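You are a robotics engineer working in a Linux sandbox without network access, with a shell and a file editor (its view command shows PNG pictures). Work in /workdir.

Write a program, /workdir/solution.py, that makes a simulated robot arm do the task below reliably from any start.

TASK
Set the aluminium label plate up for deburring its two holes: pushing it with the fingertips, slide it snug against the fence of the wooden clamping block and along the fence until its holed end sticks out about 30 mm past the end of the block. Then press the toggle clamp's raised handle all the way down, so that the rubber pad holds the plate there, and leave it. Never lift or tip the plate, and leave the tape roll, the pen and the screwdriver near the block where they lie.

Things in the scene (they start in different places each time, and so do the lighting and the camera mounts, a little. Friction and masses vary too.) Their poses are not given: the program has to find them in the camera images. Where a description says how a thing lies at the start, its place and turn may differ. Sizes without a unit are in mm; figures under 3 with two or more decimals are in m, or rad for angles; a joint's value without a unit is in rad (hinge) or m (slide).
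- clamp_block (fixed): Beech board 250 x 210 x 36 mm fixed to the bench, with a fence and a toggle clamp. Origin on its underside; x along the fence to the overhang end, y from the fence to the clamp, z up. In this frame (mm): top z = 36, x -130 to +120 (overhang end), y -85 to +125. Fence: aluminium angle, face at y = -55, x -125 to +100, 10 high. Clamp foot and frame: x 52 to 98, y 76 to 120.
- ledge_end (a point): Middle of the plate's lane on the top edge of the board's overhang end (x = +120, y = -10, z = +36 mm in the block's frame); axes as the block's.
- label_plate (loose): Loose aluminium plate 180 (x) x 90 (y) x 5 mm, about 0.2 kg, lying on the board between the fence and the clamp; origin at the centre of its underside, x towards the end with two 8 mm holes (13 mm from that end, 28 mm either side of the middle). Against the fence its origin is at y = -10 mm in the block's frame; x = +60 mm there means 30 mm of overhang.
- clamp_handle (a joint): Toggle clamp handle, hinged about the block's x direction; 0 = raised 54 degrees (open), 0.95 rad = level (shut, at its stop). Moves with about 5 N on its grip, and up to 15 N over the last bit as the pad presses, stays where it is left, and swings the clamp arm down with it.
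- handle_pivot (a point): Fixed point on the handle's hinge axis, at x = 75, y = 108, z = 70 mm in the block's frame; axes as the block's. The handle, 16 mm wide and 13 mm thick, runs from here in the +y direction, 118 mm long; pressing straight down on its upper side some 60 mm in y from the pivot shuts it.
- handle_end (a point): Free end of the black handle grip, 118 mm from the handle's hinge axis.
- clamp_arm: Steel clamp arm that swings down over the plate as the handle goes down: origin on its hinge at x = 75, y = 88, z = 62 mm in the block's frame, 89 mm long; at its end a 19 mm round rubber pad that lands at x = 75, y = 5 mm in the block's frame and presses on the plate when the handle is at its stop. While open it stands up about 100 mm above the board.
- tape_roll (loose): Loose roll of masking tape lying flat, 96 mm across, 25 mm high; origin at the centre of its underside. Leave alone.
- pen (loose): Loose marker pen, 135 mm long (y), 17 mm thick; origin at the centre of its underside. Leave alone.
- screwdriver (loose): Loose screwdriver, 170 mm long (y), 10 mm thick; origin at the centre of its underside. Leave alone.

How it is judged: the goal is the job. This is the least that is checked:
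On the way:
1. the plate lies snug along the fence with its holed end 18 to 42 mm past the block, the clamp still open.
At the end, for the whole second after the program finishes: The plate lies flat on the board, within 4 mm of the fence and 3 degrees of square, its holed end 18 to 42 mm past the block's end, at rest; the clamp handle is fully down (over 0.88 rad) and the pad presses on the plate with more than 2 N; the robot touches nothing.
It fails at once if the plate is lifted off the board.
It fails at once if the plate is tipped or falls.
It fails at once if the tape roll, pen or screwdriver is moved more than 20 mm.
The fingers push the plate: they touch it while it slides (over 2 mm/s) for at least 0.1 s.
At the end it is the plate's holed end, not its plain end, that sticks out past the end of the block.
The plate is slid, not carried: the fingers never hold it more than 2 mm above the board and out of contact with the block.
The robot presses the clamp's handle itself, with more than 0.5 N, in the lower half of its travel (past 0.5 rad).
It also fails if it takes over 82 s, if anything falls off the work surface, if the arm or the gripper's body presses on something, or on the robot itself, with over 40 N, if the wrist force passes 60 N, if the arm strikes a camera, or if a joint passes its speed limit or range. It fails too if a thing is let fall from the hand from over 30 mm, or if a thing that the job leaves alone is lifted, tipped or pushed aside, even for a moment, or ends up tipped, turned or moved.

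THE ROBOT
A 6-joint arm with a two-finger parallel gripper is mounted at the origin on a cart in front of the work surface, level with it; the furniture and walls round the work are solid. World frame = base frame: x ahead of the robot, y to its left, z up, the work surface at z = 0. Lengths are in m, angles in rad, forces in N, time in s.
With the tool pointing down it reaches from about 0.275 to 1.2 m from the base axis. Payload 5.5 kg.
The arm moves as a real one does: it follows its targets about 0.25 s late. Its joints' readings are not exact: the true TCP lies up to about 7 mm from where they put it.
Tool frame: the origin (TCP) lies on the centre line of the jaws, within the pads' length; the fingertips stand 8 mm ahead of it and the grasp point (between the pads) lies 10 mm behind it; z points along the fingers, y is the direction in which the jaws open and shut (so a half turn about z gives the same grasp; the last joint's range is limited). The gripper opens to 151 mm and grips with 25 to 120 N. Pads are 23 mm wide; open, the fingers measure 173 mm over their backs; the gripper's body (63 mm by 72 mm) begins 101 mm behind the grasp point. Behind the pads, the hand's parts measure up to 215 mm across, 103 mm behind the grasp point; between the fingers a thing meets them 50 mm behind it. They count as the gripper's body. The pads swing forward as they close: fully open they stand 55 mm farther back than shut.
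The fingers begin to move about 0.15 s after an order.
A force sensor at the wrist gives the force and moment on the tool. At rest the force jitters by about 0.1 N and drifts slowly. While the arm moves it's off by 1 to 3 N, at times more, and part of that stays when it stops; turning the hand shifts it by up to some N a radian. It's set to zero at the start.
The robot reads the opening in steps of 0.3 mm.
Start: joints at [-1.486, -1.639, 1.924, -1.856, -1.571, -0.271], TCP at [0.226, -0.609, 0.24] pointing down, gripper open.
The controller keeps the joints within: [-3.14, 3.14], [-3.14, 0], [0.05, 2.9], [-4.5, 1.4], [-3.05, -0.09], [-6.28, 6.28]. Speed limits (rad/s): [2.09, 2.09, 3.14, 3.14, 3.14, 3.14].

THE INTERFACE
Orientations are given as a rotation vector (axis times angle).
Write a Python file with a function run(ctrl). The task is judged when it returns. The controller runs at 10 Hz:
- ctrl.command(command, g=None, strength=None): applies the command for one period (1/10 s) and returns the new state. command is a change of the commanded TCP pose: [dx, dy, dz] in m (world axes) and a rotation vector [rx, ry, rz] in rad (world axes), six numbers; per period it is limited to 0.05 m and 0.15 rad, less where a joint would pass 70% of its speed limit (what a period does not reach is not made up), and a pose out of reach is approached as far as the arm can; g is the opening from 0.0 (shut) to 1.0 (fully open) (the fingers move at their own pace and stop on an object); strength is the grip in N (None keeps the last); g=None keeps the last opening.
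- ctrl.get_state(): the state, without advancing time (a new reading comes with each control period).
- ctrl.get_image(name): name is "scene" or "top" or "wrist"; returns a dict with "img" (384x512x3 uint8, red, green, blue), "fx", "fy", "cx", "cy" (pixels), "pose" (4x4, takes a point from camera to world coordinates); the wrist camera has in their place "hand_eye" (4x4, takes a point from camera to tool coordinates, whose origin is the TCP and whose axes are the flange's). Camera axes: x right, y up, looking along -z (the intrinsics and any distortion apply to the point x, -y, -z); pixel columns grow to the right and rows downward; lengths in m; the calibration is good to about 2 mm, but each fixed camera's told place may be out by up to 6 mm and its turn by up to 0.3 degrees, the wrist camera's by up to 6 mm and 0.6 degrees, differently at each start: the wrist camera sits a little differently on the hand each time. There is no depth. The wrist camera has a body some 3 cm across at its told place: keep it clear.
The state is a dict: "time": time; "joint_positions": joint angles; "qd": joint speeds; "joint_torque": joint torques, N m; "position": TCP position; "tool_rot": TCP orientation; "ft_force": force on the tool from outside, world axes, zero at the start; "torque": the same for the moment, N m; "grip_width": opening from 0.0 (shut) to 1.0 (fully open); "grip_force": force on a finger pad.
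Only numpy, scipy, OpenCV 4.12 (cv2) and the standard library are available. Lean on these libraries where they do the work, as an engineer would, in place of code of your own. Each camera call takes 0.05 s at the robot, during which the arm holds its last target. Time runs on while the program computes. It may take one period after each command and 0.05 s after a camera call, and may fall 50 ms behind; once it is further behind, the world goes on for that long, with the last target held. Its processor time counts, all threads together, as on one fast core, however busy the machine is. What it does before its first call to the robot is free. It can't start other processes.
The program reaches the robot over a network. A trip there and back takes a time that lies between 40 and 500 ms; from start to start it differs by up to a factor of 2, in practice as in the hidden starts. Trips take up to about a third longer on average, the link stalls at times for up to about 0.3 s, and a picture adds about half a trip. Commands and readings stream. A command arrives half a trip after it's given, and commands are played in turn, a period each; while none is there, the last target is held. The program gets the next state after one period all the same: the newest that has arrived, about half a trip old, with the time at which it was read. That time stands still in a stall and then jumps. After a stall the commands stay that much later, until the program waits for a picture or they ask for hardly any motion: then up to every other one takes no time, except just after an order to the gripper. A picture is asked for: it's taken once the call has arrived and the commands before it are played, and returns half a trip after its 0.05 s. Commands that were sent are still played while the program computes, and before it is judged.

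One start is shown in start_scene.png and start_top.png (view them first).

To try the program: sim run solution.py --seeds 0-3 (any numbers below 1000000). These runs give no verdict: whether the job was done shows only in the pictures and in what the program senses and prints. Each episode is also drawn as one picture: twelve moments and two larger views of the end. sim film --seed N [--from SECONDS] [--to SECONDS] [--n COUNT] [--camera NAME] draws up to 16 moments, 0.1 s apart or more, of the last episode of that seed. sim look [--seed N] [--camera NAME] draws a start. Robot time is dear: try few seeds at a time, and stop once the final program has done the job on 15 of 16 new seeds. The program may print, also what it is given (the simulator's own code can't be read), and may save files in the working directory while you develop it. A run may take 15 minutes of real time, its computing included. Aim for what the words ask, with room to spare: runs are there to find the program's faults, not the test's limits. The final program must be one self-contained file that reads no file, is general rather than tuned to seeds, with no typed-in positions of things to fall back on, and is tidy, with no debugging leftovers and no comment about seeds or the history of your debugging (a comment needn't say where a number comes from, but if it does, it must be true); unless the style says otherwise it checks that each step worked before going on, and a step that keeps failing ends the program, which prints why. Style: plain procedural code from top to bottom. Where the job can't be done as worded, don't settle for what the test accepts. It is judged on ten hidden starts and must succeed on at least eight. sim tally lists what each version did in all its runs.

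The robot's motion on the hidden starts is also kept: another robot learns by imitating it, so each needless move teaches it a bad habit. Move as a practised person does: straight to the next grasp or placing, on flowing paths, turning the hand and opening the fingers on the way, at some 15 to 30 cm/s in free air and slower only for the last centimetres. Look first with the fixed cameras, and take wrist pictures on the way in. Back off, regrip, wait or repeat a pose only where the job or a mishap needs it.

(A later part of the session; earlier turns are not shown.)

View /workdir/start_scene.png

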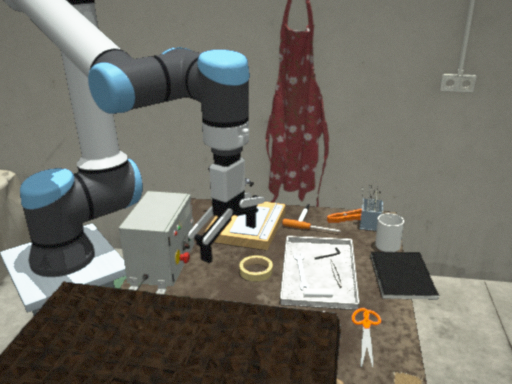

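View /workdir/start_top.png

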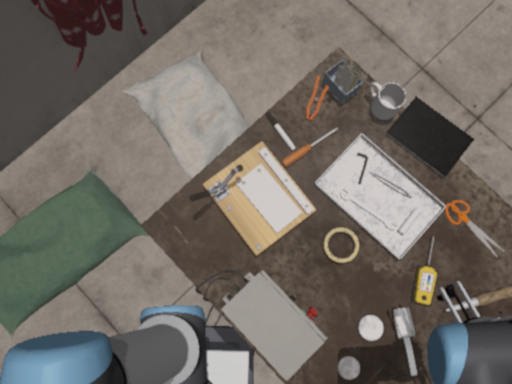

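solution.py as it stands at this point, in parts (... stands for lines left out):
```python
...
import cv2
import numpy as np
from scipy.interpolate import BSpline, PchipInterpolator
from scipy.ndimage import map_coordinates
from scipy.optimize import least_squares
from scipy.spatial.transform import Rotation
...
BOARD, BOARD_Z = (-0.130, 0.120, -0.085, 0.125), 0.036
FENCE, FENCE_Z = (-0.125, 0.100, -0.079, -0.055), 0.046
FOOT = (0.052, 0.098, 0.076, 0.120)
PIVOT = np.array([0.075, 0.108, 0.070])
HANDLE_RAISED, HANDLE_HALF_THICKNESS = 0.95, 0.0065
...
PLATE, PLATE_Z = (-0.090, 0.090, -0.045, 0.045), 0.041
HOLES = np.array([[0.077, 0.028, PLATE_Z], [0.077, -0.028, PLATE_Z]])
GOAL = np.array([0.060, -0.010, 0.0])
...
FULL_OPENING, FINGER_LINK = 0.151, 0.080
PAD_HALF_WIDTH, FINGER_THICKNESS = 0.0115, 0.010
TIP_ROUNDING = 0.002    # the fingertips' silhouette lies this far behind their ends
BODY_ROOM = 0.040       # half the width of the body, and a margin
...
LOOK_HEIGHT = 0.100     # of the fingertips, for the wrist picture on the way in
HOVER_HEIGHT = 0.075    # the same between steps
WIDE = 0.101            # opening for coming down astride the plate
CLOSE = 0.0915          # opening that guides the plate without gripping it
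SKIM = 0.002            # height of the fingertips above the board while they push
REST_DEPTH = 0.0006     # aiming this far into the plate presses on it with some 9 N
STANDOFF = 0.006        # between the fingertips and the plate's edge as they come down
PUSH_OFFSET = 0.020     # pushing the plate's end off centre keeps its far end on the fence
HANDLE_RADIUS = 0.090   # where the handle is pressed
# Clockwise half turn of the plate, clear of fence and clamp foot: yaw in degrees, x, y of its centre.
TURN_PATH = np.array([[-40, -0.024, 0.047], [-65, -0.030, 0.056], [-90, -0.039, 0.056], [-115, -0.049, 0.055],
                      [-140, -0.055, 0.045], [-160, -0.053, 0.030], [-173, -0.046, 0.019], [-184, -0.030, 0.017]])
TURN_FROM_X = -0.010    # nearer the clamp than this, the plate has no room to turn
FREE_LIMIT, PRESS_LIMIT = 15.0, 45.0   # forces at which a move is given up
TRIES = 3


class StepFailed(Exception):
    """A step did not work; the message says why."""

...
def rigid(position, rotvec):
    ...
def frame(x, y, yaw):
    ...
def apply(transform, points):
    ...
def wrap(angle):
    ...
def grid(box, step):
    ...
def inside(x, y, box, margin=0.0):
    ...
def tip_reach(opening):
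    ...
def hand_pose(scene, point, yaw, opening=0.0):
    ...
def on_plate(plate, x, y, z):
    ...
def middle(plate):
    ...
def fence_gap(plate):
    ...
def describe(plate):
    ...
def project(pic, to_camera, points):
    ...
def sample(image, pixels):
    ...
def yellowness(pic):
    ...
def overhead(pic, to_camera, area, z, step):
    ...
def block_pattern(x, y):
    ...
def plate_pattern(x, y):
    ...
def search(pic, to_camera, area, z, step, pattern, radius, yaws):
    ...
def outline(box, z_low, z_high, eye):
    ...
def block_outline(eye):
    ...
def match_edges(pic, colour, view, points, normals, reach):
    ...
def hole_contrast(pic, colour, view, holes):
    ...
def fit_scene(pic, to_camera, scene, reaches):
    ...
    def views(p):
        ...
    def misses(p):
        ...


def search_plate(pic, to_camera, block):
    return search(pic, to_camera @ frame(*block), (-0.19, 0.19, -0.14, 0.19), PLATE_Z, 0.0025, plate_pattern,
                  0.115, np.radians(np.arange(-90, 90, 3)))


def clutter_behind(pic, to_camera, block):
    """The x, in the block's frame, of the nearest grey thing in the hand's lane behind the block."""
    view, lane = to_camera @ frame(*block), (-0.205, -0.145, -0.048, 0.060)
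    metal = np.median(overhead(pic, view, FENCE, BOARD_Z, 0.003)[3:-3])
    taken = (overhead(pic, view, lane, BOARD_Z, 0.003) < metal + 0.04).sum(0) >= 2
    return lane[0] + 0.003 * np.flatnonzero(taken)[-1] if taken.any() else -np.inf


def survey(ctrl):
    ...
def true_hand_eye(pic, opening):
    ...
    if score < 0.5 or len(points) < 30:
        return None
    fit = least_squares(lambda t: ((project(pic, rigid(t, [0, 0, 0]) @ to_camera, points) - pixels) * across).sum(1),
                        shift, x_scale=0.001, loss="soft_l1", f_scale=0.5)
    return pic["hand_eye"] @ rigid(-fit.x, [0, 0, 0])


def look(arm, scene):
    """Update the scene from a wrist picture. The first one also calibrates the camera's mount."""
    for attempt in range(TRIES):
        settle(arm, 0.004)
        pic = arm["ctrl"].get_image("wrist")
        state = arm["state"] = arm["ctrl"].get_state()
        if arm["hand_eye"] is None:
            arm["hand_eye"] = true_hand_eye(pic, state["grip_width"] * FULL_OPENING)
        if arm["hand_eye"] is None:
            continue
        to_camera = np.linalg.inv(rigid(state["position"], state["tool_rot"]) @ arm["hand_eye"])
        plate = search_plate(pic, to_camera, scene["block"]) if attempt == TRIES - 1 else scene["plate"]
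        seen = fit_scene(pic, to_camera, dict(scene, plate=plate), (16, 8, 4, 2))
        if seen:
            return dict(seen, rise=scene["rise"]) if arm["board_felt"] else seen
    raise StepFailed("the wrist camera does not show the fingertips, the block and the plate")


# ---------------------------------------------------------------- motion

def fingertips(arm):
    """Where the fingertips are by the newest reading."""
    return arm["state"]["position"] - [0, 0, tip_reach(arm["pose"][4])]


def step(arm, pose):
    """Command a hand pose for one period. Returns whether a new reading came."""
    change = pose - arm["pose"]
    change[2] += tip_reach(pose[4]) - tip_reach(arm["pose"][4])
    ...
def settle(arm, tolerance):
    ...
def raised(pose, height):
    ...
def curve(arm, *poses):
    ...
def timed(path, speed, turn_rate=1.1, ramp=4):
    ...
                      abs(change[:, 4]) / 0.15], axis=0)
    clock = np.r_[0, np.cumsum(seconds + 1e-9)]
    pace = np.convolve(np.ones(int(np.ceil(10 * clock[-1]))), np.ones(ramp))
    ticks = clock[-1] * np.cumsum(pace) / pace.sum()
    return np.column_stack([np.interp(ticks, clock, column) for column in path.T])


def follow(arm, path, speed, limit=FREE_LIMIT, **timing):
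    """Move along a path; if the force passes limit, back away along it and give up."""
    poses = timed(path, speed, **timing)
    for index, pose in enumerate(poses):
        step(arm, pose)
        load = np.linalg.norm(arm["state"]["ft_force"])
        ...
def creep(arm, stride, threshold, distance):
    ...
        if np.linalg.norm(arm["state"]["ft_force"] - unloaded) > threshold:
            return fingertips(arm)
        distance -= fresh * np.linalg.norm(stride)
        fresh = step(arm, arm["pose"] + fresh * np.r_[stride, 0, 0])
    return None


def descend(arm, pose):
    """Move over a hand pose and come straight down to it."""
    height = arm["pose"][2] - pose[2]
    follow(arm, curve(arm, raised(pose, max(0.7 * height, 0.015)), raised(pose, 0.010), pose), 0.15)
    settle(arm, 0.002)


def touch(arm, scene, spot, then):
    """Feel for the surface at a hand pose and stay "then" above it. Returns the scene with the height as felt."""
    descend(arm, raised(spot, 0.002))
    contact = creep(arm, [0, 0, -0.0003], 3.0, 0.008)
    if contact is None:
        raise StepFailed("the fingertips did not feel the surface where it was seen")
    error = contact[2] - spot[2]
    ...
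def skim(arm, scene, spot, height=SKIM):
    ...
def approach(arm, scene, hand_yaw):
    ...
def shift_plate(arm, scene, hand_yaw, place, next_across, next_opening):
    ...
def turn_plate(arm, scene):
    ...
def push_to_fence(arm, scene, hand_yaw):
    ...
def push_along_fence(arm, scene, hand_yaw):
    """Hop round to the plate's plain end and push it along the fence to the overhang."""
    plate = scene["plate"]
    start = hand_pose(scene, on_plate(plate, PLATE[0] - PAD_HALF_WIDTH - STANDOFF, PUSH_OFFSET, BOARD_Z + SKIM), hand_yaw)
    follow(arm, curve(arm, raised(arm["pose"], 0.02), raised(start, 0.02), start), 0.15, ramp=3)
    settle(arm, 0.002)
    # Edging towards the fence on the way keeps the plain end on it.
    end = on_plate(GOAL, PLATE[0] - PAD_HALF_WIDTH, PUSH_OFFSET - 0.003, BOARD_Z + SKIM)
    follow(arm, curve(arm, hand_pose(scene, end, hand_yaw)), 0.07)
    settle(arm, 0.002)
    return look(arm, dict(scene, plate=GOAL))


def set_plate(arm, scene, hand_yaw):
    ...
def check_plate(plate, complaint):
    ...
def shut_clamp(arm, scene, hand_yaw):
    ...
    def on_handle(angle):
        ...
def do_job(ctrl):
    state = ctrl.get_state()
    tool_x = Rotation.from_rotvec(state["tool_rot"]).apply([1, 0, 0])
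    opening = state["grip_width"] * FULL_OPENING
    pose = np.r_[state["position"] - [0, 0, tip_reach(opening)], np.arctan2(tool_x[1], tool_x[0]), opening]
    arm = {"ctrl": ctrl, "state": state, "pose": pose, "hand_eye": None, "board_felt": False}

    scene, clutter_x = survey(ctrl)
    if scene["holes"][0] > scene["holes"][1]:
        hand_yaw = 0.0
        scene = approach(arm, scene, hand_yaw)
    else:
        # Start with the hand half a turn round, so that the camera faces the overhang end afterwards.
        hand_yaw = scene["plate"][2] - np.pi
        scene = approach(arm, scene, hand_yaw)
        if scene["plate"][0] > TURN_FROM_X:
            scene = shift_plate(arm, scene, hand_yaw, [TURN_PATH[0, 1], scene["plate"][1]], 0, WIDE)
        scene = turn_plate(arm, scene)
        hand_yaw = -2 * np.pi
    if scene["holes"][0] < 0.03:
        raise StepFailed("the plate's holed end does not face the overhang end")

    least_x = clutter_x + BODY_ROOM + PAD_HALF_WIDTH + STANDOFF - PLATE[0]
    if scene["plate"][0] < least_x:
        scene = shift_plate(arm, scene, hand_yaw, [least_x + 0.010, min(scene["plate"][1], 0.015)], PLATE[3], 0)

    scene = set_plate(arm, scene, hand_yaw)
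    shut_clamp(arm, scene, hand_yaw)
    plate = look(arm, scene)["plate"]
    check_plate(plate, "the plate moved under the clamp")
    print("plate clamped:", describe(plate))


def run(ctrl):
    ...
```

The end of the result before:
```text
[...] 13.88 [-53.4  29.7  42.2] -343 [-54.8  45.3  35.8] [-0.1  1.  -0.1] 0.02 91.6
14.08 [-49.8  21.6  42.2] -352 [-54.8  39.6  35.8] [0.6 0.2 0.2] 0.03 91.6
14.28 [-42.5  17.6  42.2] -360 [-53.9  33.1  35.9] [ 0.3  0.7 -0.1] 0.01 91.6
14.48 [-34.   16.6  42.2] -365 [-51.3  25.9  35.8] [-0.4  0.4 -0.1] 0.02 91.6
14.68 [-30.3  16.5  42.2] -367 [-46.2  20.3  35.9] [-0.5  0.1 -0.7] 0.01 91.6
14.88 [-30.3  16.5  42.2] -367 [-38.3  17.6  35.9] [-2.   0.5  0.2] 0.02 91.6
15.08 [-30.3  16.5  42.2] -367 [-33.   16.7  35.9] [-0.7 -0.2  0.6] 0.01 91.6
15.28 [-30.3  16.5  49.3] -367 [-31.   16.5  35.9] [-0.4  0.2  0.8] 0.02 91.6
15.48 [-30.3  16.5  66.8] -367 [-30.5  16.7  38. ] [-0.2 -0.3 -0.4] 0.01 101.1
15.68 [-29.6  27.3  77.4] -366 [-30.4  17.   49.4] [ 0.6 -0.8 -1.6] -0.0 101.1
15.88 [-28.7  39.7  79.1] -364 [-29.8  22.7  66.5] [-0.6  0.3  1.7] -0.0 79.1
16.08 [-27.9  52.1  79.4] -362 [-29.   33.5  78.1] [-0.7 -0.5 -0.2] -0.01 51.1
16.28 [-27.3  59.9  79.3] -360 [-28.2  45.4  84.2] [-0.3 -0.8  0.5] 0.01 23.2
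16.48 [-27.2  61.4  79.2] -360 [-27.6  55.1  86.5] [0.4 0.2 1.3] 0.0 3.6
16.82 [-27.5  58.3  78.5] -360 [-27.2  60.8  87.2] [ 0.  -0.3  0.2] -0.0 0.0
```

```bash
cd /workdir; cat > t9.py <<'E'
from solution import *
import pickle,glob,time
for f in sorted(glob.glob('data/s*.pkl')):
    d=pickle.load(open(f,'rb'));pic,W,sc,r=d['looks'][1]
    q=np.array([s['joint_positions'] for c,s in d['log']]);out=[]
    for reaches in ((16,8,4,2),(24,12,6,3,2)):
      for rad in (.015,.022):
        ok=no=bad=0
        for a in np.arange(10)*np.pi/5:
            g=fit_scene(pic,W,dict(sc,block=r['block']+[rad*np.cos(a),rad*np.sin(a),.012]),reaches)
            if g is None:no+=1
            elif np.abs(g['block']-r['block'])[:2].max()<.001 and np.abs(g['plate']-r['plate'])[:2].max()<.001:ok+=1
            else:bad+=1
        out.append((ok,no,bad))
    print(f,out,'q6max',q[:,5].max().round(2),'q1',q[:,0].max().round(2),'top err',np.linalg.norm((r['block']-sc['block'])[:2]).round(4))
E
python3 t9.py
```

```text
data/s0.pkl [(10, 0, 0), (4, 2, 4), (10, 0, 0), (8, 2, 0)] q6max -0.27 q1 -0.34 top err 0.0029
data/s10.pkl [(10, 0, 0), (2, 3, 5), (10, 0, 0), (9, 0, 1)] q6max 5.38 q1 -0.29 top err 0.0073
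data/s2.pkl [(9, 0, 1), (0, 5, 5), (10, 0, 0), (9, 0, 1)] q6max 5.47 q1 -0.23 top err 0.0029
data/s24.pkl [(9, 0, 1), (2, 3, 5), (10, 0, 0), (6, 2, 2)] q6max -0.27 q1 -0.23 top err 0.0139
data/s29.pkl [(9, 0, 1), (0, 6, 4), (10, 0, 0), (9, 0, 1)] q6max 5.19 q1 -0.43 top err 0.0092
data/s32.pkl [(8, 0, 2), (2, 5, 3), (10, 0, 0), (9, 0, 1)] q6max 5.41 q1 -0.2 top err 0.0136
data/s36.pkl [(9, 0, 1), (0, 6, 4), (10, 0, 0), (10, 0, 0)] q6max 5.25 q1 -0.32 top err 0.0087
data/s46.pkl [(8, 0, 2), (1, 4, 5), (10, 0, 0), (8, 0, 2)] q6max 4.8 q1 -0.68 top err 0.0007
```

```bash
cd /workdir; python3 - <<'E'
s=open('solution.py').read()
def sub(a,b,new):
    global s
    i=s.index(a);j=s.index(b,i);s=s[:i]+new+s[j:]
def rep(a,b):
    global s
    assert s.count(a)==1,a; s=s.replace(a,b)
sub('def wrap','def grid','')
rep('def clutter_behind','''def search_nearby(pic, to_camera, scene):
    """The block's pose, looked for within 30 mm of where the scene has it."""
    def pattern(x, y):
        u, v, _ = np.moveaxis(apply(np.linalg.inv(frame(*scene["plate"])), np.stack([x, y, 0 * x], -1)), -1, 0)
        metal = inside(u, v, PLATE) | inside(x, y, FENCE) | inside(x, y, FOOT)
        return np.where(metal, 0, np.where(inside(x, y, BOARD), 1, np.nan))

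    block = frame(*scene["block"])
    x, y, _ = search(pic, to_camera @ block, (-0.16, 0.16, -0.16, 0.16), BOARD_Z, 0.002, pattern, 0.13, [0.0])
    return np.r_[apply(block, [x, y, 0])[:2], scene["block"][2]]


def clutter_behind''')
sub('def look','# ---------------------------------------------------------------- motion','''def look(arm, scene):
    """Update the scene from a wrist picture.

    The first one also calibrates the camera's mount and takes out the top camera's error.
    """
    first = arm["hand_eye"] is None
    for attempt in range(TRIES):
        settle(arm, 0.004)
        pic = arm["ctrl"].get_image("wrist")
        state = arm["state"] = arm["ctrl"].get_state()
        if first:
            arm["hand_eye"] = true_hand_eye(pic, state["grip_width"] * FULL_OPENING)
            if arm["hand_eye"] is None:
                continue
        to_camera = np.linalg.inv(rigid(state["position"], state["tool_rot"]) @ arm["hand_eye"])
        block = search_nearby(pic, to_camera, scene) if first else scene["block"]
        plate = search_plate(pic, to_camera, block) if attempt == TRIES - 1 else scene["plate"]
        seen = fit_scene(pic, to_camera, dict(scene, block=block, plate=plate), (14, 7, 4, 2))
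        if seen:
            return dict(seen, rise=scene["rise"]) if arm["board_felt"] else seen
    raise StepFailed("the wrist camera does not show the fingertips, the block and the plate")


''')
rep('19, 14\n','19, 16\n')
sub('def descend','def touch','''def descend(arm, pose):
    """Move over a hand pose, in a hop if the hand is low, and come straight down to it."""
    height = arm["pose"][2] - pose[2]
    hop = [raised(arm["pose"], 0.02)] if height < 0.01 else []
    follow(arm, curve(arm, *hop, raised(pose, max(0.7 * height, 0.02)), raised(pose, 0.010), pose), 0.17, ramp=3)
    settle(arm, 0.002)


''')
sub('    start = hand_pose(scene, on_plate(plate, PLATE[0]','    # Edging','''    start = on_plate(plate, PLATE[0] - PAD_HALF_WIDTH - STANDOFF, PUSH_OFFSET, BOARD_Z)
    scene = skim(arm, scene, hand_pose(scene, start, hand_yaw))
''')
rep('''        if scene["plate"][0] > TURN_FROM_X:
            scene = shift_plate(arm, scene, hand_yaw, [TURN_PATH[0, 1], scene["plate"][1]], 0, WIDE)
''','''        x, y, _ = scene["plate"]
        if x > TURN_MAX_X or y < TURN_MIN_Y:
            scene = shift_plate(arm, scene, hand_yaw, [TURN_PATH[0, 1], max(y, TURN_MIN_Y + 0.005)], 0, WIDE)
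''')
sub('TURN_FROM_X','FREE_LIMIT','TURN_MAX_X, TURN_MIN_Y = -0.010, 0.010  # beyond these the plate is too near the clamp or the fence to turn\n')
open('solution.py','w').write(s)
t=open('t9.py').read()
t=t.replace('((16,8,4,2),(24,12,6,3,2))','((14,7,4,2),)').replace("g=fit_scene(pic,W,dict(sc,block=r['block']+[rad*np.cos(a),rad*np.sin(a),.012]),reaches)","s2=dict(sc,block=r['block']+[rad*np.cos(a),rad*np.sin(a),.012]);b=search_nearby(pic,W,s2);e=b-r['block'];g=fit_scene(pic,W,dict(s2,block=b),reaches)").replace("'q6max'","e.round(4),'q6max'")
open('t9.py','w').write(t)
E
python3 t9.py; cat solution.py
```

```text
data/s0.pkl [(10, 0, 0), (10, 0, 0)] [0.002  0.0007 0.012 ] q6max -0.27 q1 -0.34 top err 0.0029
data/s10.pkl [(10, 0, 0), (10, 0, 0)] [ 0.0013 -0.0001  0.012 ] q6max 5.38 q1 -0.29 top err 0.0073
data/s2.pkl [(10, 0, 0), (10, 0, 0)] [-0.0011  0.0009  0.012 ] q6max 5.47 q1 -0.23 top err 0.0029
data/s24.pkl [(10, 0, 0), (10, 0, 0)] [0.0025 0.0001 0.012 ] q6max -0.27 q1 -0.23 top err 0.0139
data/s29.pkl [(10, 0, 0), (10, 0, 0)] [-0.0006  0.0005  0.012 ] q6max 5.19 q1 -0.43 top err 0.0092
data/s32.pkl [(10, 0, 0), (10, 0, 0)] [-0.0007  0.0004  0.012 ] q6max 5.41 q1 -0.2 top err 0.0136
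data/s36.pkl [(10, 0, 0), (10, 0, 0)] [0.0002 0.0009 0.012 ] q6max 5.25 q1 -0.32 top err 0.0087
data/s46.pkl [(10, 0, 0), (10, 0, 0)] [0.0005 0.0007 0.012 ] q6max 4.8 q1 -0.68 top err 0.0007
"""Slide the label plate along the fence to a 30 mm overhang and shut the toggle clamp on it.

A hand pose is (x, y, z, yaw, opening): the place of the fingertips, with the hand pointing
down, and the gap between the pads. Lengths are in m, angles in rad, forces in N.
"""
import cv2
import numpy as np
from scipy.interpolate import BSpline, PchipInterpolator
from scipy.ndimage import map_coordinates
from scipy.optimize import least_squares
from scipy.spatial.transform import Rotation

# The block, in its own frame. Rectangles are (x0, x1, y0, y1).
BOARD, BOARD_Z = (-0.130, 0.120, -0.085, 0.125), 0.036
FENCE, FENCE_Z = (-0.125, 0.100, -0.079, -0.055), 0.046
FOOT = (0.052, 0.098, 0.076, 0.120)
PIVOT = np.array([0.075, 0.108, 0.070])
HANDLE_RAISED, HANDLE_HALF_THICKNESS = 0.95, 0.0065

# The plate, in its own frame, and its wanted (x, y, yaw) in the block's.
PLATE, PLATE_Z = (-0.090, 0.090, -0.045, 0.045), 0.041
HOLES = np.array([[0.077, 0.028, PLATE_Z], [0.077, -0.028, PLATE_Z]])
GOAL = np.array([0.060, -0.010, 0.0])

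# The gripper.
FULL_OPENING, FINGER_LINK = 0.151, 0.080
PAD_HALF_WIDTH, FINGER_THICKNESS = 0.0115, 0.010
TIP_ROUNDING = 0.002    # the fingertips' silhouette lies this far behind their ends
BODY_ROOM = 0.040       # half the width of the body, and a margin

# The way the job is done.
LOOK_HEIGHT = 0.100     # of the fingertips, for the wrist picture on the way in
HOVER_HEIGHT = 0.075    # the same between steps
WIDE = 0.101            # opening for coming down astride the plate
CLOSE = 0.0915          # opening that guides the plate without gripping it
SKIM = 0.002            # height of the fingertips above the board while they push
REST_DEPTH = 0.0006     # aiming this far into the plate presses on it with some 9 N
STANDOFF = 0.006        # between the fingertips and the plate's edge as they come down
PUSH_OFFSET = 0.020     # pushing the plate's end off centre keeps its far end on the fence
HANDLE_RADIUS = 0.090   # where the handle is pressed
# Clockwise half turn of the plate, clear of fence and clamp foot: yaw in degrees, x, y of its centre.
TURN_PATH = np.array([[-40, -0.024, 0.047], [-65, -0.030, 0.056], [-90, -0.039, 0.056], [-115, -0.049, 0.055],
                      [-140, -0.055, 0.045], [-160, -0.053, 0.030], [-173, -0.046, 0.019], [-184, -0.030, 0.017]])
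TURN_MAX_X, TURN_MIN_Y = -0.010, 0.010  # beyond these the plate is too near the clamp or the fence to turn
FREE_LIMIT, PRESS_LIMIT = 15.0, 45.0   # forces at which a move is given up
TRIES = 3


class StepFailed(Exception):
    """A step did not work; the message says why."""


# ---------------------------------------------------------------- geometry

def rigid(position, rotvec):
    transform = np.eye(4)
    transform[:3, :3] = Rotation.from_rotvec(rotvec).as_matrix()
    transform[:3, 3] = position
    return transform


def frame(x, y, yaw):
    c, s = np.cos(yaw), np.sin(yaw)
    return np.array([[c, -s, 0, x], [s, c, 0, y], [0, 0, 1, 0], [0, 0, 0, 1]])


def apply(transform, points):
    return np.asarray(points) @ transform[:3, :3].T + transform[:3, 3]


def grid(box, step):
    return np.meshgrid(np.arange(box[0], box[1] + step / 2, step), np.arange(box[2], box[3] + step / 2, step))


def inside(x, y, box, margin=0.0):
    return (x > box[0] - margin) & (x < box[1] + margin) & (y > box[2] - margin) & (y < box[3] + margin)


def tip_reach(opening):
    """How far the fingertips stand ahead of the TCP; they swing back as they open."""
    return 0.008 - FINGER_LINK + np.sqrt(FINGER_LINK ** 2 - (opening / 2) ** 2)


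def hand_pose(scene, point, yaw, opening=0.0):
    """Hand pose in the world for a fingertip point and a yaw in the block's frame."""
    place = apply(frame(*scene["block"]), point) + [0, 0, scene["rise"]]
    return np.r_[place, scene["block"][2] + yaw, opening]


def on_plate(plate, x, y, z):
    """A point of the plate's frame in the block's."""
    return apply(frame(*plate), [x, y, z])


def middle(plate):
    """Where along the plate to work on it: its middle, unless that is close to the clamp."""
    return min(0.0, -0.005 - plate[0])


def fence_gap(plate):
    """Widest gap between the fence's face and the plate's edge."""
    return max(on_plate(plate, x, PLATE[2], 0)[1] for x in PLATE[:2]) - FENCE[3]


def describe(plate):
    return "overhang %.1f mm, gap to the fence %.1f mm, %.1f degrees off square" % (
        1000 * (plate[0] + PLATE[1] - BOARD[1]), 1000 * fence_gap(plate), np.degrees(plate[2]))


# ---------------------------------------------------------------- vision

def project(pic, to_camera, points):
    p = apply(to_camera, points)
    return np.stack([pic["cx"] - pic["fx"] * p[..., 0] / p[..., 2],
                     pic["cy"] + pic["fy"] * p[..., 1] / p[..., 2]], -1)


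def sample(image, pixels):
    return map_coordinates(image, [pixels[..., 1], pixels[..., 0]], order=1, cval=np.nan)


def yellowness(pic):
    """High on wood, middling on the bench, low on metal, and much the same in shadow."""
    rgb = pic["img"].astype(np.float32)
    warm = 0.25 * rgb[..., 0] + 0.75 * rgb[..., 1]
    return (warm - rgb[..., 2]) / (warm + rgb[..., 2] + 10)


def overhead(pic, to_camera, area, z, step):
    """Map of the yellowness over an area of the plane at height z."""
    x, y = grid(area, step)
    pixels = project(pic, to_camera, np.stack([x, y, np.full_like(x, z)], -1)).astype(np.float32)
    return cv2.remap(np.clip(yellowness(pic), -0.1, 0.3), pixels, None, cv2.INTER_LINEAR,
                     borderMode=cv2.BORDER_REPLICATE)


def block_pattern(x, y):
    """Expected yellowness of the block from above; NaN where it cannot be told."""
    pattern = np.where(inside(x, y, BOARD, 0.015), 0.4, np.nan)
    pattern[inside(x, y, BOARD)] = 1
    pattern[inside(x, y, (BOARD[0], 0.085, FENCE[3], FOOT[2]))] = np.nan
    pattern[inside(x, y, (-0.07, 0.03, -0.01, 0.04)) | inside(x, y, FENCE) | inside(x, y, FOOT)] = 0
    return pattern


def plate_pattern(x, y):
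    return np.where(inside(x, y, PLATE), 0, np.where(inside(x, y, PLATE, 0.01), 1, np.nan))


def search(pic, to_camera, area, z, step, pattern, radius, yaws):
    """The (x, y, yaw) at which a pattern best matches an area of the plane at height z."""
    plane = overhead(pic, to_camera, area, z, step)
    u, v = grid((-radius, radius, -radius, radius), step)
    best_score, best = -np.inf, None
    for yaw in yaws:
        c, s = np.cos(yaw), np.sin(yaw)
        template = pattern(c * u + s * v, c * v - s * u).astype(np.float32)
        template = np.nan_to_num(template - np.nanmean(template))
        scores = cv2.matchTemplate(plane, template / np.abs(template).sum(), cv2.TM_CCORR)
        _, score, _, (col, row) = cv2.minMaxLoc(scores)
        if score > best_score:
            best_score, best = score, np.array([area[0] + radius + col * step, area[2] + radius + row * step, yaw])
    return best


def outline(box, z_low, z_high, eye):
    """Points on the silhouette of an upright box seen from eye, and their outward normals."""
    x0, x1, y0, y1 = box
    points, normals = [], []
    for a, b, normal in (((x0, y0), (x1, y0), (0, -1, 0)), ((x1, y0), (x1, y1), (1, 0, 0)),
                         ((x0, y1), (x1, y1), (0, 1, 0)), ((x0, y0), (x0, y1), (-1, 0, 0))):
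        count = int(np.hypot(b[0] - a[0], b[1] - a[1]) / 0.004)
        side_seen = np.dot(normal[:2], eye[:2] - a) > 0
        points.append(np.c_[np.linspace(a, b, count + 2)[1:-1], np.full(count, z_low if side_seen else z_high)])
        normals.append(np.tile(normal, (count, 1)))
    return np.vstack(points), np.vstack(normals)


def block_outline(eye):
    """Edge points of board, fence and clamp foot, with normals that point to the wood."""
    board = outline(BOARD, 0, BOARD_Z, eye)
    fence = outline(FENCE, BOARD_Z, BOARD_Z + 0.003, eye)
    foot = outline(FOOT, BOARD_Z, BOARD_Z + 0.003, eye)
    if eye[1] < FENCE[3]:
        fence[0][fence[1][:, 1] > 0, 2] = FENCE_Z
    return np.vstack([board[0], fence[0], foot[0]]), np.vstack([-board[1], fence[1], foot[1]])


def match_edges(pic, colour, view, points, normals, reach):
    """For model edge points: those with a clear rise in colour within reach pixels, its pixel and direction."""
    pixels = project(pic, view, points)
    along = project(pic, view, points + 0.001 * np.cross([0, 0, 1], normals)) - pixels
    across = np.c_[-along[:, 1], along[:, 0]] / np.linalg.norm(along, axis=1, keepdims=True)
    offsets = np.arange(-reach - 1, reach + 1.01, 0.5)
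    profile = sample(colour, pixels[:, None] + offsets[:, None] * across[:, None])
    rise = np.nan_to_num(profile[:, 4:] - profile[:, :-4])
    near_peak = abs(np.arange(rise.shape[1]) - rise.argmax(1)[:, None]) <= 3
    weight = np.clip(rise - 0.5 * rise.max(1, keepdims=True), 0, None) * near_peak
    shift = weight @ offsets[2:-2] / (weight.sum(1) + 1e-9)
    clear = (rise.max(1) > 0.035) & np.isfinite(profile).all(1)
    return points[clear], (pixels + shift[:, None] * across)[clear], across[clear]


def hole_contrast(pic, colour, view, holes):
    """How much yellower than the plate around it the clearer of two hole places is."""
    angles = np.arange(8) * np.pi / 4
    ring = np.c_[np.cos(angles), np.sin(angles), np.zeros(8)]
    middle, around = (sample(colour, project(pic, view, holes[:, None] + r * ring)) for r in (0.0015, 0.008))
    return np.nan_to_num(middle.mean(1) - np.median(around, 1)).max()


def fit_scene(pic, to_camera, scene, reaches):
    """Refine block and plate on a picture's edges, searching ever closer. None if they do not match.

    "block" is (x, y, yaw) in the world, "plate" the same in the block's frame with the yaw of
    its front end, "rise" the block's seeming height, "holes" the hole contrast at front and rear.
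    """
    colour = cv2.GaussianBlur(yellowness(pic), (0, 0), 0.7)
    colour[cv2.blur(pic["img"], (3, 3)).max(2) < 32] = np.nan

    def views(p):
        block_view = to_camera @ frame(*p[:3]) @ rigid([0, 0, p[6]], [p[7], p[8], 0])
        return block_view, block_view @ frame(*p[3:6])

    def misses(p):
        return [((project(pic, view, points) - pixels) * across).sum(1)
                for view, (points, pixels, across) in zip(views(p), matches)]

    p = start = np.r_[scene["block"], scene["plate"], scene["rise"], 0, 0]
    spread = np.array([0.01, 0.01, 0.025, 0.01, 0.01, 0.1, 0.002, 0.002, 0.002])
    for reach in reaches:
        block_eye, plate_eye = (np.linalg.inv(view)[:3, 3] for view in views(p))
        models = block_outline(block_eye), outline(PLATE, BOARD_Z, PLATE_Z, plate_eye)
        matches = [match_edges(pic, colour, view, *model, reach) for view, model in zip(views(p), models)]
        for _ in range(3):
            weight = 1 / np.hypot(1, np.concatenate(misses(p)) / (reach / 3))
            p = least_squares(lambda q: np.r_[weight * np.concatenate(misses(q)), (q - start) / spread],
                              p, x_scale=spread, method="lm", max_nfev=20).x
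    on_block_edge, on_plate_edge = (abs(miss) < 1.2 for miss in misses(p))
    at_plate_end = abs(matches[1][0][:, 0]) == PLATE[1]
    if on_block_edge.sum() < 100 or on_plate_edge.sum() < 25 or (on_plate_edge & at_plate_end).sum() < 4:
        return None
    holes = [hole_contrast(pic, colour, views(p)[1], HOLES * [end, 1, 1]) for end in (1, -1)]
    return {"block": p[:3], "plate": p[3:6], "rise": p[6], "holes": holes}


def search_plate(pic, to_camera, block):
    return search(pic, to_camera @ frame(*block), (-0.19, 0.19, -0.14, 0.19), PLATE_Z, 0.0025, plate_pattern,
                  0.115, np.radians(np.arange(-90, 90, 3)))


def search_nearby(pic, to_camera, scene):
    """The block's pose, looked for within 30 mm of where the scene has it."""
    def pattern(x, y):
        u, v, _ = np.moveaxis(apply(np.linalg.inv(frame(*scene["plate"])), np.stack([x, y, 0 * x], -1)), -1, 0)
        metal = inside(u, v, PLATE) | inside(x, y, FENCE) | inside(x, y, FOOT)
        return np.where(metal, 0, np.where(inside(x, y, BOARD), 1, np.nan))

    block = frame(*scene["block"])
    x, y, _ = search(pic, to_camera @ block, (-0.16, 0.16, -0.16, 0.16), BOARD_Z, 0.002, pattern, 0.13, [0.0])
    return np.r_[apply(block, [x, y, 0])[:2], scene["block"][2]]


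def clutter_behind(pic, to_camera, block):
    """The x, in the block's frame, of the nearest grey thing in the hand's lane behind the block."""
    view, lane = to_camera @ frame(*block), (-0.205, -0.145, -0.048, 0.060)
    metal = np.median(overhead(pic, view, FENCE, BOARD_Z, 0.003)[3:-3])
    taken = (overhead(pic, view, lane, BOARD_Z, 0.003) < metal + 0.04).sum(0) >= 2
    return lane[0] + 0.003 * np.flatnonzero(taken)[-1] if taken.any() else -np.inf


def survey(ctrl):
    """Find the block, the plate, its holed end and the clutter behind the block with the top camera."""
    for _ in range(TRIES):
        pic = ctrl.get_image("top")
        to_camera = np.linalg.inv(pic["pose"])
        block = search(pic, to_camera, (0.1, 1.1, -0.75, 0.35), BOARD_Z, 0.005, block_pattern, 0.2,
                       np.radians(np.arange(-180, 180, 4)))
        guess = {"block": block, "plate": search_plate(pic, to_camera, block), "rise": 0.0}
        scene = fit_scene(pic, to_camera, guess, (3, 2, 2))
        if scene and abs(scene["holes"][0] - scene["holes"][1]) > 0.015:
            return dict(scene, rise=0.0), clutter_behind(pic, to_camera, scene["block"])
    raise StepFailed("the top camera does not show the block, the plate and its holes")


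def true_hand_eye(pic, opening):
    """The wrist camera's mount, shifted so that the open fingertips lie where the picture shows them."""
    to_camera = np.linalg.inv(pic["hand_eye"])
    tip = tip_reach(opening) - TIP_ROUNDING
    bright = pic["img"].max(2).astype(np.float32) / 255

    # Roughly, by the black silhouette of both tips.
    model = np.zeros(bright.shape, np.uint8)
    for side in (1, -1):
        corners = [[x, side * (opening / 2 + y), z] for x in (-PAD_HALF_WIDTH, PAD_HALF_WIDTH)
                   for y in (0, FINGER_THICKNESS) for z in (tip, tip - 0.03)]
        hull = cv2.convexHull(np.round(16 * project(pic, to_camera, corners)).astype(np.int32))
        cv2.fillConvexPoly(model, hull, 1, shift=4)
< truncated lines 307-310 >
...bright[top - reach:top + height + reach, left - reach:left + width + reach] - 0.2) / 0.06, -1, 1)
    scores = cv2.matchTemplate(window, template.astype(np.float32), cv2.TM_CCORR)
    _, score, _, (col, row) = cv2.minMaxLoc(scores / np.abs(template).sum())
    depth = -apply(to_camera, [PAD_HALF_WIDTH, 0, tip])[2]
    shift = np.array([(col - reach) * depth / pic["fx"], (reach - row) * depth / pic["fy"], 0])

    # Finely, by the tips' inner and front edges; their spacing gives the depth.
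    points, normals = [], []
    for side in (1, -1):
        points += [[x, side * opening / 2, tip] for x in np.linspace(-0.006, 0.006, 15)]
        points += [[PAD_HALF_WIDTH, side * (opening / 2 + y), tip] for y in np.linspace(0.004, 0.007, 4)]
        normals += [[0, side, 0]] * 15 + [[-1, 0, 0]] * 4
    points, pixels, across = match_edges(pic, bright, rigid(shift, [0, 0, 0]) @ to_camera,
                                         np.array(points), np.array(normals), 3)
    if score < 0.5 or len(points) < 30:
        return None
    fit = least_squares(lambda t: ((project(pic, rigid(t, [0, 0, 0]) @ to_camera, points) - pixels) * across).sum(1),
                        shift, x_scale=0.001, loss="soft_l1", f_scale=0.5)
    return pic["hand_eye"] @ rigid(-fit.x, [0, 0, 0])


def look(arm, scene):
    """Update the scene from a wrist picture.

    The first one also calibrates the camera's mount and takes out the top camera's error.
    """
    first = arm["hand_eye"] is None
    for attempt in range(TRIES):
        settle(arm, 0.004)
        pic = arm["ctrl"].get_image("wrist")
        state = arm["state"] = arm["ctrl"].get_state()
        if first:
            arm["hand_eye"] = true_hand_eye(pic, state["grip_width"] * FULL_OPENING)
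            if arm["hand_eye"] is None:
                continue
        to_camera = np.linalg.inv(rigid(state["position"], state["tool_rot"]) @ arm["hand_eye"])
        block = search_nearby(pic, to_camera, scene) if first else scene["block"]
        plate = search_plate(pic, to_camera, block) if attempt == TRIES - 1 else scene["plate"]
        seen = fit_scene(pic, to_camera, dict(scene, block=block, plate=plate), (14, 7, 4, 2))
        if seen:
            return dict(seen, rise=scene["rise"]) if arm["board_felt"] else seen
    raise StepFailed("the wrist camera does not show the fingertips, the block and the plate")


# ---------------------------------------------------------------- motion

def fingertips(arm):
    """Where the fingertips are by the newest reading."""
    return arm["state"]["position"] - [0, 0, tip_reach(arm["pose"][4])]


def step(arm, pose):
    """Command a hand pose for one period. Returns whether a new reading came."""
    change = pose - arm["pose"]
    change[2] += tip_reach(pose[4]) - tip_reach(arm["pose"][4])
    last_time = arm["state"]["time"]
    arm["state"] = arm["ctrl"].command(np.r_[change[:3], 0, 0, change[3]],
                                       pose[4] / FULL_OPENING if abs(change[4]) > 1e-6 else None)
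    arm["pose"] = np.array(pose)
    return arm["state"]["time"] > last_time


def settle(arm, tolerance):
    """Let the arm catch up with its target."""
    for _ in range(15):
        if np.linalg.norm(fingertips(arm) - arm["pose"][:3]) < tolerance:
            break
        step(arm, arm["pose"])


def raised(pose, height):
    return pose + [0, 0, height, 0, 0]


def curve(arm, *poses):
    """Smooth path from the present pose to the last one, cutting the corners at those between."""
    points = np.array([arm["pose"], *poses])
    degree = min(2, len(poses))
    knots = np.r_[np.zeros(degree), np.linspace(0, 1, len(points) - degree + 1), np.ones(degree)]
    return BSpline(knots, points, degree)(np.linspace(0, 1, 200))


def timed(path, speed, turn_rate=1.1, ramp=4):
    """One pose per period along a path, easing in and out over ramp periods."""
    change = np.diff(path, axis=0)
    seconds = np.max([np.linalg.norm(change[:, :3], axis=1) / speed, abs(change[:, 3]) / turn_rate,
                      abs(change[:, 4]) / 0.15], axis=0)
    clock = np.r_[0, np.cumsum(seconds + 1e-9)]
    pace = np.convolve(np.ones(int(np.ceil(10 * clock[-1]))), np.ones(ramp))
    ticks = clock[-1] * np.cumsum(pace) / pace.sum()
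    return np.column_stack([np.interp(ticks, clock, column) for column in path.T])


def follow(arm, path, speed, limit=FREE_LIMIT, **timing):
    """Move along a path; if the force passes limit, back away along it and give up."""
    poses = timed(path, speed, **timing)
    for index, pose in enumerate(poses):
        step(arm, pose)
        load = np.linalg.norm(arm["state"]["ft_force"])
        if load > limit:
            for earlier in poses[max(0, index - 8):index][::-2]:
                step(arm, earlier)
            raise StepFailed("the hand ran into something (%.0f N)" % load)


def creep(arm, stride, threshold, distance):
    """Advance a stride per reading until the force passes threshold. Returns the fingertips' place then.

    The arm is stiff and its readings are late, so the strides are small and none is made
    on a stale reading. Returns None if nothing is met within distance.
    """
    unloaded = np.clip(arm["state"]["ft_force"], -2.5, 2.5)
    fresh = True
    while distance > 0:
        if np.linalg.norm(arm["state"]["ft_force"] - unloaded) > threshold:
            return fingertips(arm)
        distance -= fresh * np.linalg.norm(stride)
        fresh = step(arm, arm["pose"] + fresh * np.r_[stride, 0, 0])
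    return None


def descend(arm, pose):
    """Move over a hand pose, in a hop if the hand is low, and come straight down to it."""
    height = arm["pose"][2] - pose[2]
    hop = [raised(arm["pose"], 0.02)] if height < 0.01 else []
    follow(arm, curve(arm, *hop, raised(pose, max(0.7 * height, 0.02)), raised(pose, 0.010), pose), 0.17, ramp=3)
    settle(arm, 0.002)


def touch(arm, scene, spot, then):
    """Feel for the surface at a hand pose and stay "then" above it. Returns the scene with the height as felt."""
    descend(arm, raised(spot, 0.002))
    contact = creep(arm, [0, 0, -0.0003], 3.0, 0.008)
    if contact is None:
        raise StepFailed("the fingertips did not feel the surface where it was seen")
    error = contact[2] - spot[2]
    step(arm, raised(spot, error + then))
    if error > 0.004:
        raise StepFailed("the fingertips came down on something %.0f mm too high" % (1000 * error))
    settle(arm, 0.001)
    arm["board_felt"] = True
    return dict(scene, rise=scene["rise"] + error)


def skim(arm, scene, spot, height=SKIM):
    """Bring the fingertips just above the board at a hand pose on it, feeling for it the first time."""
    if not arm["board_felt"]:
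        return touch(arm, scene, spot, height)
    descend(arm, raised(spot, height))
    return scene


# ---------------------------------------------------------------- the job

def approach(arm, scene, hand_yaw):
    """Travel high over the clutter, come down above the plate and look at it."""
    plate = scene["plate"]
    goal = hand_pose(scene, on_plate(plate, middle(plate), 0, LOOK_HEIGHT), hand_yaw, WIDE)
    on_the_way = arm["pose"] + (goal - arm["pose"]) * [0.3, 0.3, 0, 0.3, 1]
    follow(arm, curve(arm, on_the_way, raised(goal, 0.19), goal), 0.28)
    return look(arm, scene)


def shift_plate(arm, scene, hand_yaw, place, next_across, next_opening):
    """Make room round the plate: slide it to a place (x, y) with the shut fingertips resting on top.

    The hand then rises towards its next spot, next_across from the plate's centre line, and looks.
    """
    plate = scene["plate"]
    scene = touch(arm, scene, hand_pose(scene, on_plate(plate, 0, 0, PLATE_Z), hand_yaw), -REST_DEPTH)
    plate = np.r_[place, plate[2]]
    follow(arm, curve(arm, hand_pose(scene, on_plate(plate, 0, 0, PLATE_Z - REST_DEPTH), hand_yaw)), 0.05, PRESS_LIMIT)
    settle(arm, 0.003)
    over = hand_pose(scene, on_plate(plate, 0, next_across, HOVER_HEIGHT), hand_yaw, next_opening)
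    follow(arm, curve(arm, raised(arm["pose"], 0.03), over), 0.15, PRESS_LIMIT, ramp=3)
    scene = look(arm, dict(scene, plate=plate))
    if np.linalg.norm(scene["plate"][:2] - place) > 0.010:
        raise StepFailed("the plate did not follow the fingertips")
    return scene


def turn_plate(arm, scene):
    """Give the plate a half turn on the board with a fingertip pushing on either long edge."""
    plate = scene["plate"]
    swing = np.array([0, 0, tip_reach(WIDE) - tip_reach(CLOSE), 0, CLOSE - WIDE])   # of the fingers alone
    astride = hand_pose(scene, [*plate[:2], BOARD_Z], plate[2] - np.pi, WIDE)
    scene = skim(arm, scene, astride, SKIM - swing[2])
    step(arm, arm["pose"] + swing)

    # The hand turns ahead of the plate by the play between the pads and the plate's edges.
    play = np.arccos(PLATE[3] / np.hypot(CLOSE / 2, PAD_HALF_WIDTH)) - np.arctan2(PAD_HALF_WIDTH, CLOSE / 2)
    ahead = TURN_PATH[np.radians(TURN_PATH[:, 0]) < plate[2] - 0.15]
    yaws = np.r_[plate[2], np.radians(ahead[:, 0])]
    centre = PchipInterpolator(-yaws, np.vstack([plate[:2], ahead[:, 1:]]))
    path = [hand_pose(scene, [*centre(-yaw), BOARD_Z + SKIM], yaw - np.pi - play, CLOSE)
            for yaw in np.linspace(yaws[0], yaws[-1], 100)]
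    follow(arm, np.array([arm["pose"], *path]), 0.05, turn_rate=0.75)
    settle(arm, 0.004)

    # Open before rising, and shut the fingers once they are above the plate.
    step(arm, arm["pose"] - swing)
    plate = np.r_[ahead[-1, 1:], yaws[-1] + np.pi]
    over = hand_pose(scene, on_plate(plate, 0, PLATE[3], HOVER_HEIGHT), -2 * np.pi)
    follow(arm, curve(arm, raised(arm["pose"], 0.012), raised(arm["pose"], 0.035), over), 0.15)
    return look(arm, dict(scene, plate=plate))


def push_to_fence(arm, scene, hand_yaw):
    """Push on the plate's long edge until it is felt against the fence."""
    plate = scene["plate"]
    along = middle(plate)
    start = on_plate(plate, along, PLATE[3] + FINGER_THICKNESS + STANDOFF, BOARD_Z)
    scene = skim(arm, scene, hand_pose(scene, start, hand_yaw))
    snug = [start[0], GOAL[1] + PLATE[3] + FINGER_THICKNESS + 0.001, BOARD_Z + SKIM]
    follow(arm, curve(arm, hand_pose(scene, snug, hand_yaw)), 0.05, ramp=3)
    settle(arm, 0.002)
    towards = np.r_[apply(frame(0, 0, scene["block"][2]), [0, -1, 0]), 0, 0]
    if creep(arm, 0.0004 * towards[:3], 2.5, 0.010) is None:
        raise StepFailed("the fence was not felt behind the plate")
    step(arm, arm["pose"] - 0.004 * towards)
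    return look(arm, dict(scene, plate=np.array([plate[0], GOAL[1], 0])))


def push_along_fence(arm, scene, hand_yaw):
    """Hop round to the plate's plain end and push it along the fence to the overhang."""
    plate = scene["plate"]
    start = on_plate(plate, PLATE[0] - PAD_HALF_WIDTH - STANDOFF, PUSH_OFFSET, BOARD_Z)
    scene = skim(arm, scene, hand_pose(scene, start, hand_yaw))
    # Edging towards the fence on the way keeps the plain end on it.
    end = on_plate(GOAL, PLATE[0] - PAD_HALF_WIDTH, PUSH_OFFSET - 0.003, BOARD_Z + SKIM)
    follow(arm, curve(arm, hand_pose(scene, end, hand_yaw)), 0.07)
    settle(arm, 0.002)
    return look(arm, dict(scene, plate=GOAL))


def set_plate(arm, scene, hand_yaw):
    """Push the plate until it is seen snug at the fence with the wanted overhang."""
    for _ in range(2 * TRIES):
        if fence_gap(scene["plate"]) > 0.0025:
            scene = push_to_fence(arm, scene, hand_yaw)
        elif scene["plate"][0] < GOAL[0] - 0.006:
            scene = push_along_fence(arm, scene, hand_yaw)
        else:
            break
    check_plate(scene["plate"], "the plate could not be set")
    return scene


def check_plate(plate, complaint):
    if fence_gap(plate) > 0.004 or abs(plate[0] - GOAL[0]) > 0.010:
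        raise StepFailed(complaint + ": " + describe(plate))


def shut_clamp(arm, scene, hand_yaw):
    """Leave the plate, swing the handle down to its stop and let go."""
    def on_handle(angle):
        """Pose with the fingertips' outer edge on the handle's upper side."""
        c, s = np.cos(angle), np.sin(angle)
        offset = [0, HANDLE_RADIUS * c - HANDLE_HALF_THICKNESS * s - FINGER_THICKNESS,
                  HANDLE_RADIUS * s + HANDLE_HALF_THICKNESS * c]
        return hand_pose(scene, PIVOT + offset, hand_yaw)

    top, level = on_handle(HANDLE_RAISED), on_handle(0)
    off_plate = arm["pose"] + np.r_[apply(frame(0, 0, scene["block"][2]), [-0.01, 0, 0.015]), 0, 0]
    beside_arm = hand_pose(scene, [-0.02, 0.05, 0.18], hand_yaw)
    follow(arm, curve(arm, off_plate, beside_arm, raised(top, 0.045), raised(top, 0.008)), 0.22)
    arc = [on_handle(angle) for angle in np.linspace(HANDLE_RAISED, 0.02, 30)]
    follow(arm, np.array([arm["pose"], *arc]), 0.08, PRESS_LIMIT, ramp=3)
    settle(arm, 0.004)

    # Drawing in towards the shoulder lets the wrist give, which softens the meeting with the stop.
    shoulder = arm["state"]["joint_positions"][0]
    contact = creep(arm, -0.0005 * np.array([np.cos(shoulder), np.sin(shoulder), 1]), 21.0, 0.015)
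    follow(arm, curve(arm, raised(arm["pose"], 0.05)), 0.15, np.inf, ramp=2)
    if contact is None:
        raise StepFailed("the handle's stop was not felt")
    if contact[2] - level[2] > 0.005:
        raise StepFailed("the handle stuck %.0f mm above its stop" % (1000 * (contact[2] - level[2])))


def do_job(ctrl):
    state = ctrl.get_state()
    tool_x = Rotation.from_rotvec(state["tool_rot"]).apply([1, 0, 0])
    opening = state["grip_width"] * FULL_OPENING
    pose = np.r_[state["position"] - [0, 0, tip_reach(opening)], np.arctan2(tool_x[1], tool_x[0]), opening]
    arm = {"ctrl": ctrl, "state": state, "pose": pose, "hand_eye": None, "board_felt": False}

    scene, clutter_x = survey(ctrl)
    if scene["holes"][0] > scene["holes"][1]:
        hand_yaw = 0.0
        scene = approach(arm, scene, hand_yaw)
    else:
        # Start with the hand half a turn round, so that the camera faces the overhang end afterwards.
        hand_yaw = scene["plate"][2] - np.pi
        scene = approach(arm, scene, hand_yaw)
        x, y, _ = scene["plate"]
        if x > TURN_MAX_X or y < TURN_MIN_Y:
            scene = shift_plate(arm, scene, hand_yaw, [TURN_PATH[0, 1], max(y, TURN_MIN_Y + 0.005)], 0, WIDE)
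        scene = turn_plate(arm, scene)
        hand_yaw = -2 * np.pi
    if scene["holes"][0] < 0.03:
        raise StepFailed("the plate's holed end does not face the overhang end")

    least_x = clutter_x + BODY_ROOM + PAD_HALF_WIDTH + STANDOFF - PLATE[0]
    if scene["plate"][0] < least_x:
        scene = shift_plate(arm, scene, hand_yaw, [least_x + 0.010, min(scene["plate"][1], 0.015)], PLATE[3], 0)

    scene = set_plate(arm, scene, hand_yaw)
    shut_clamp(arm, scene, hand_yaw)
    plate = look(arm, scene)["plate"]
    check_plate(plate, "the plate moved under the clamp")
    print("plate clamped:", describe(plate))


def run(ctrl):
    try:
        do_job(ctrl)
    except StepFailed as reason:
        print("stopped:", reason)
```

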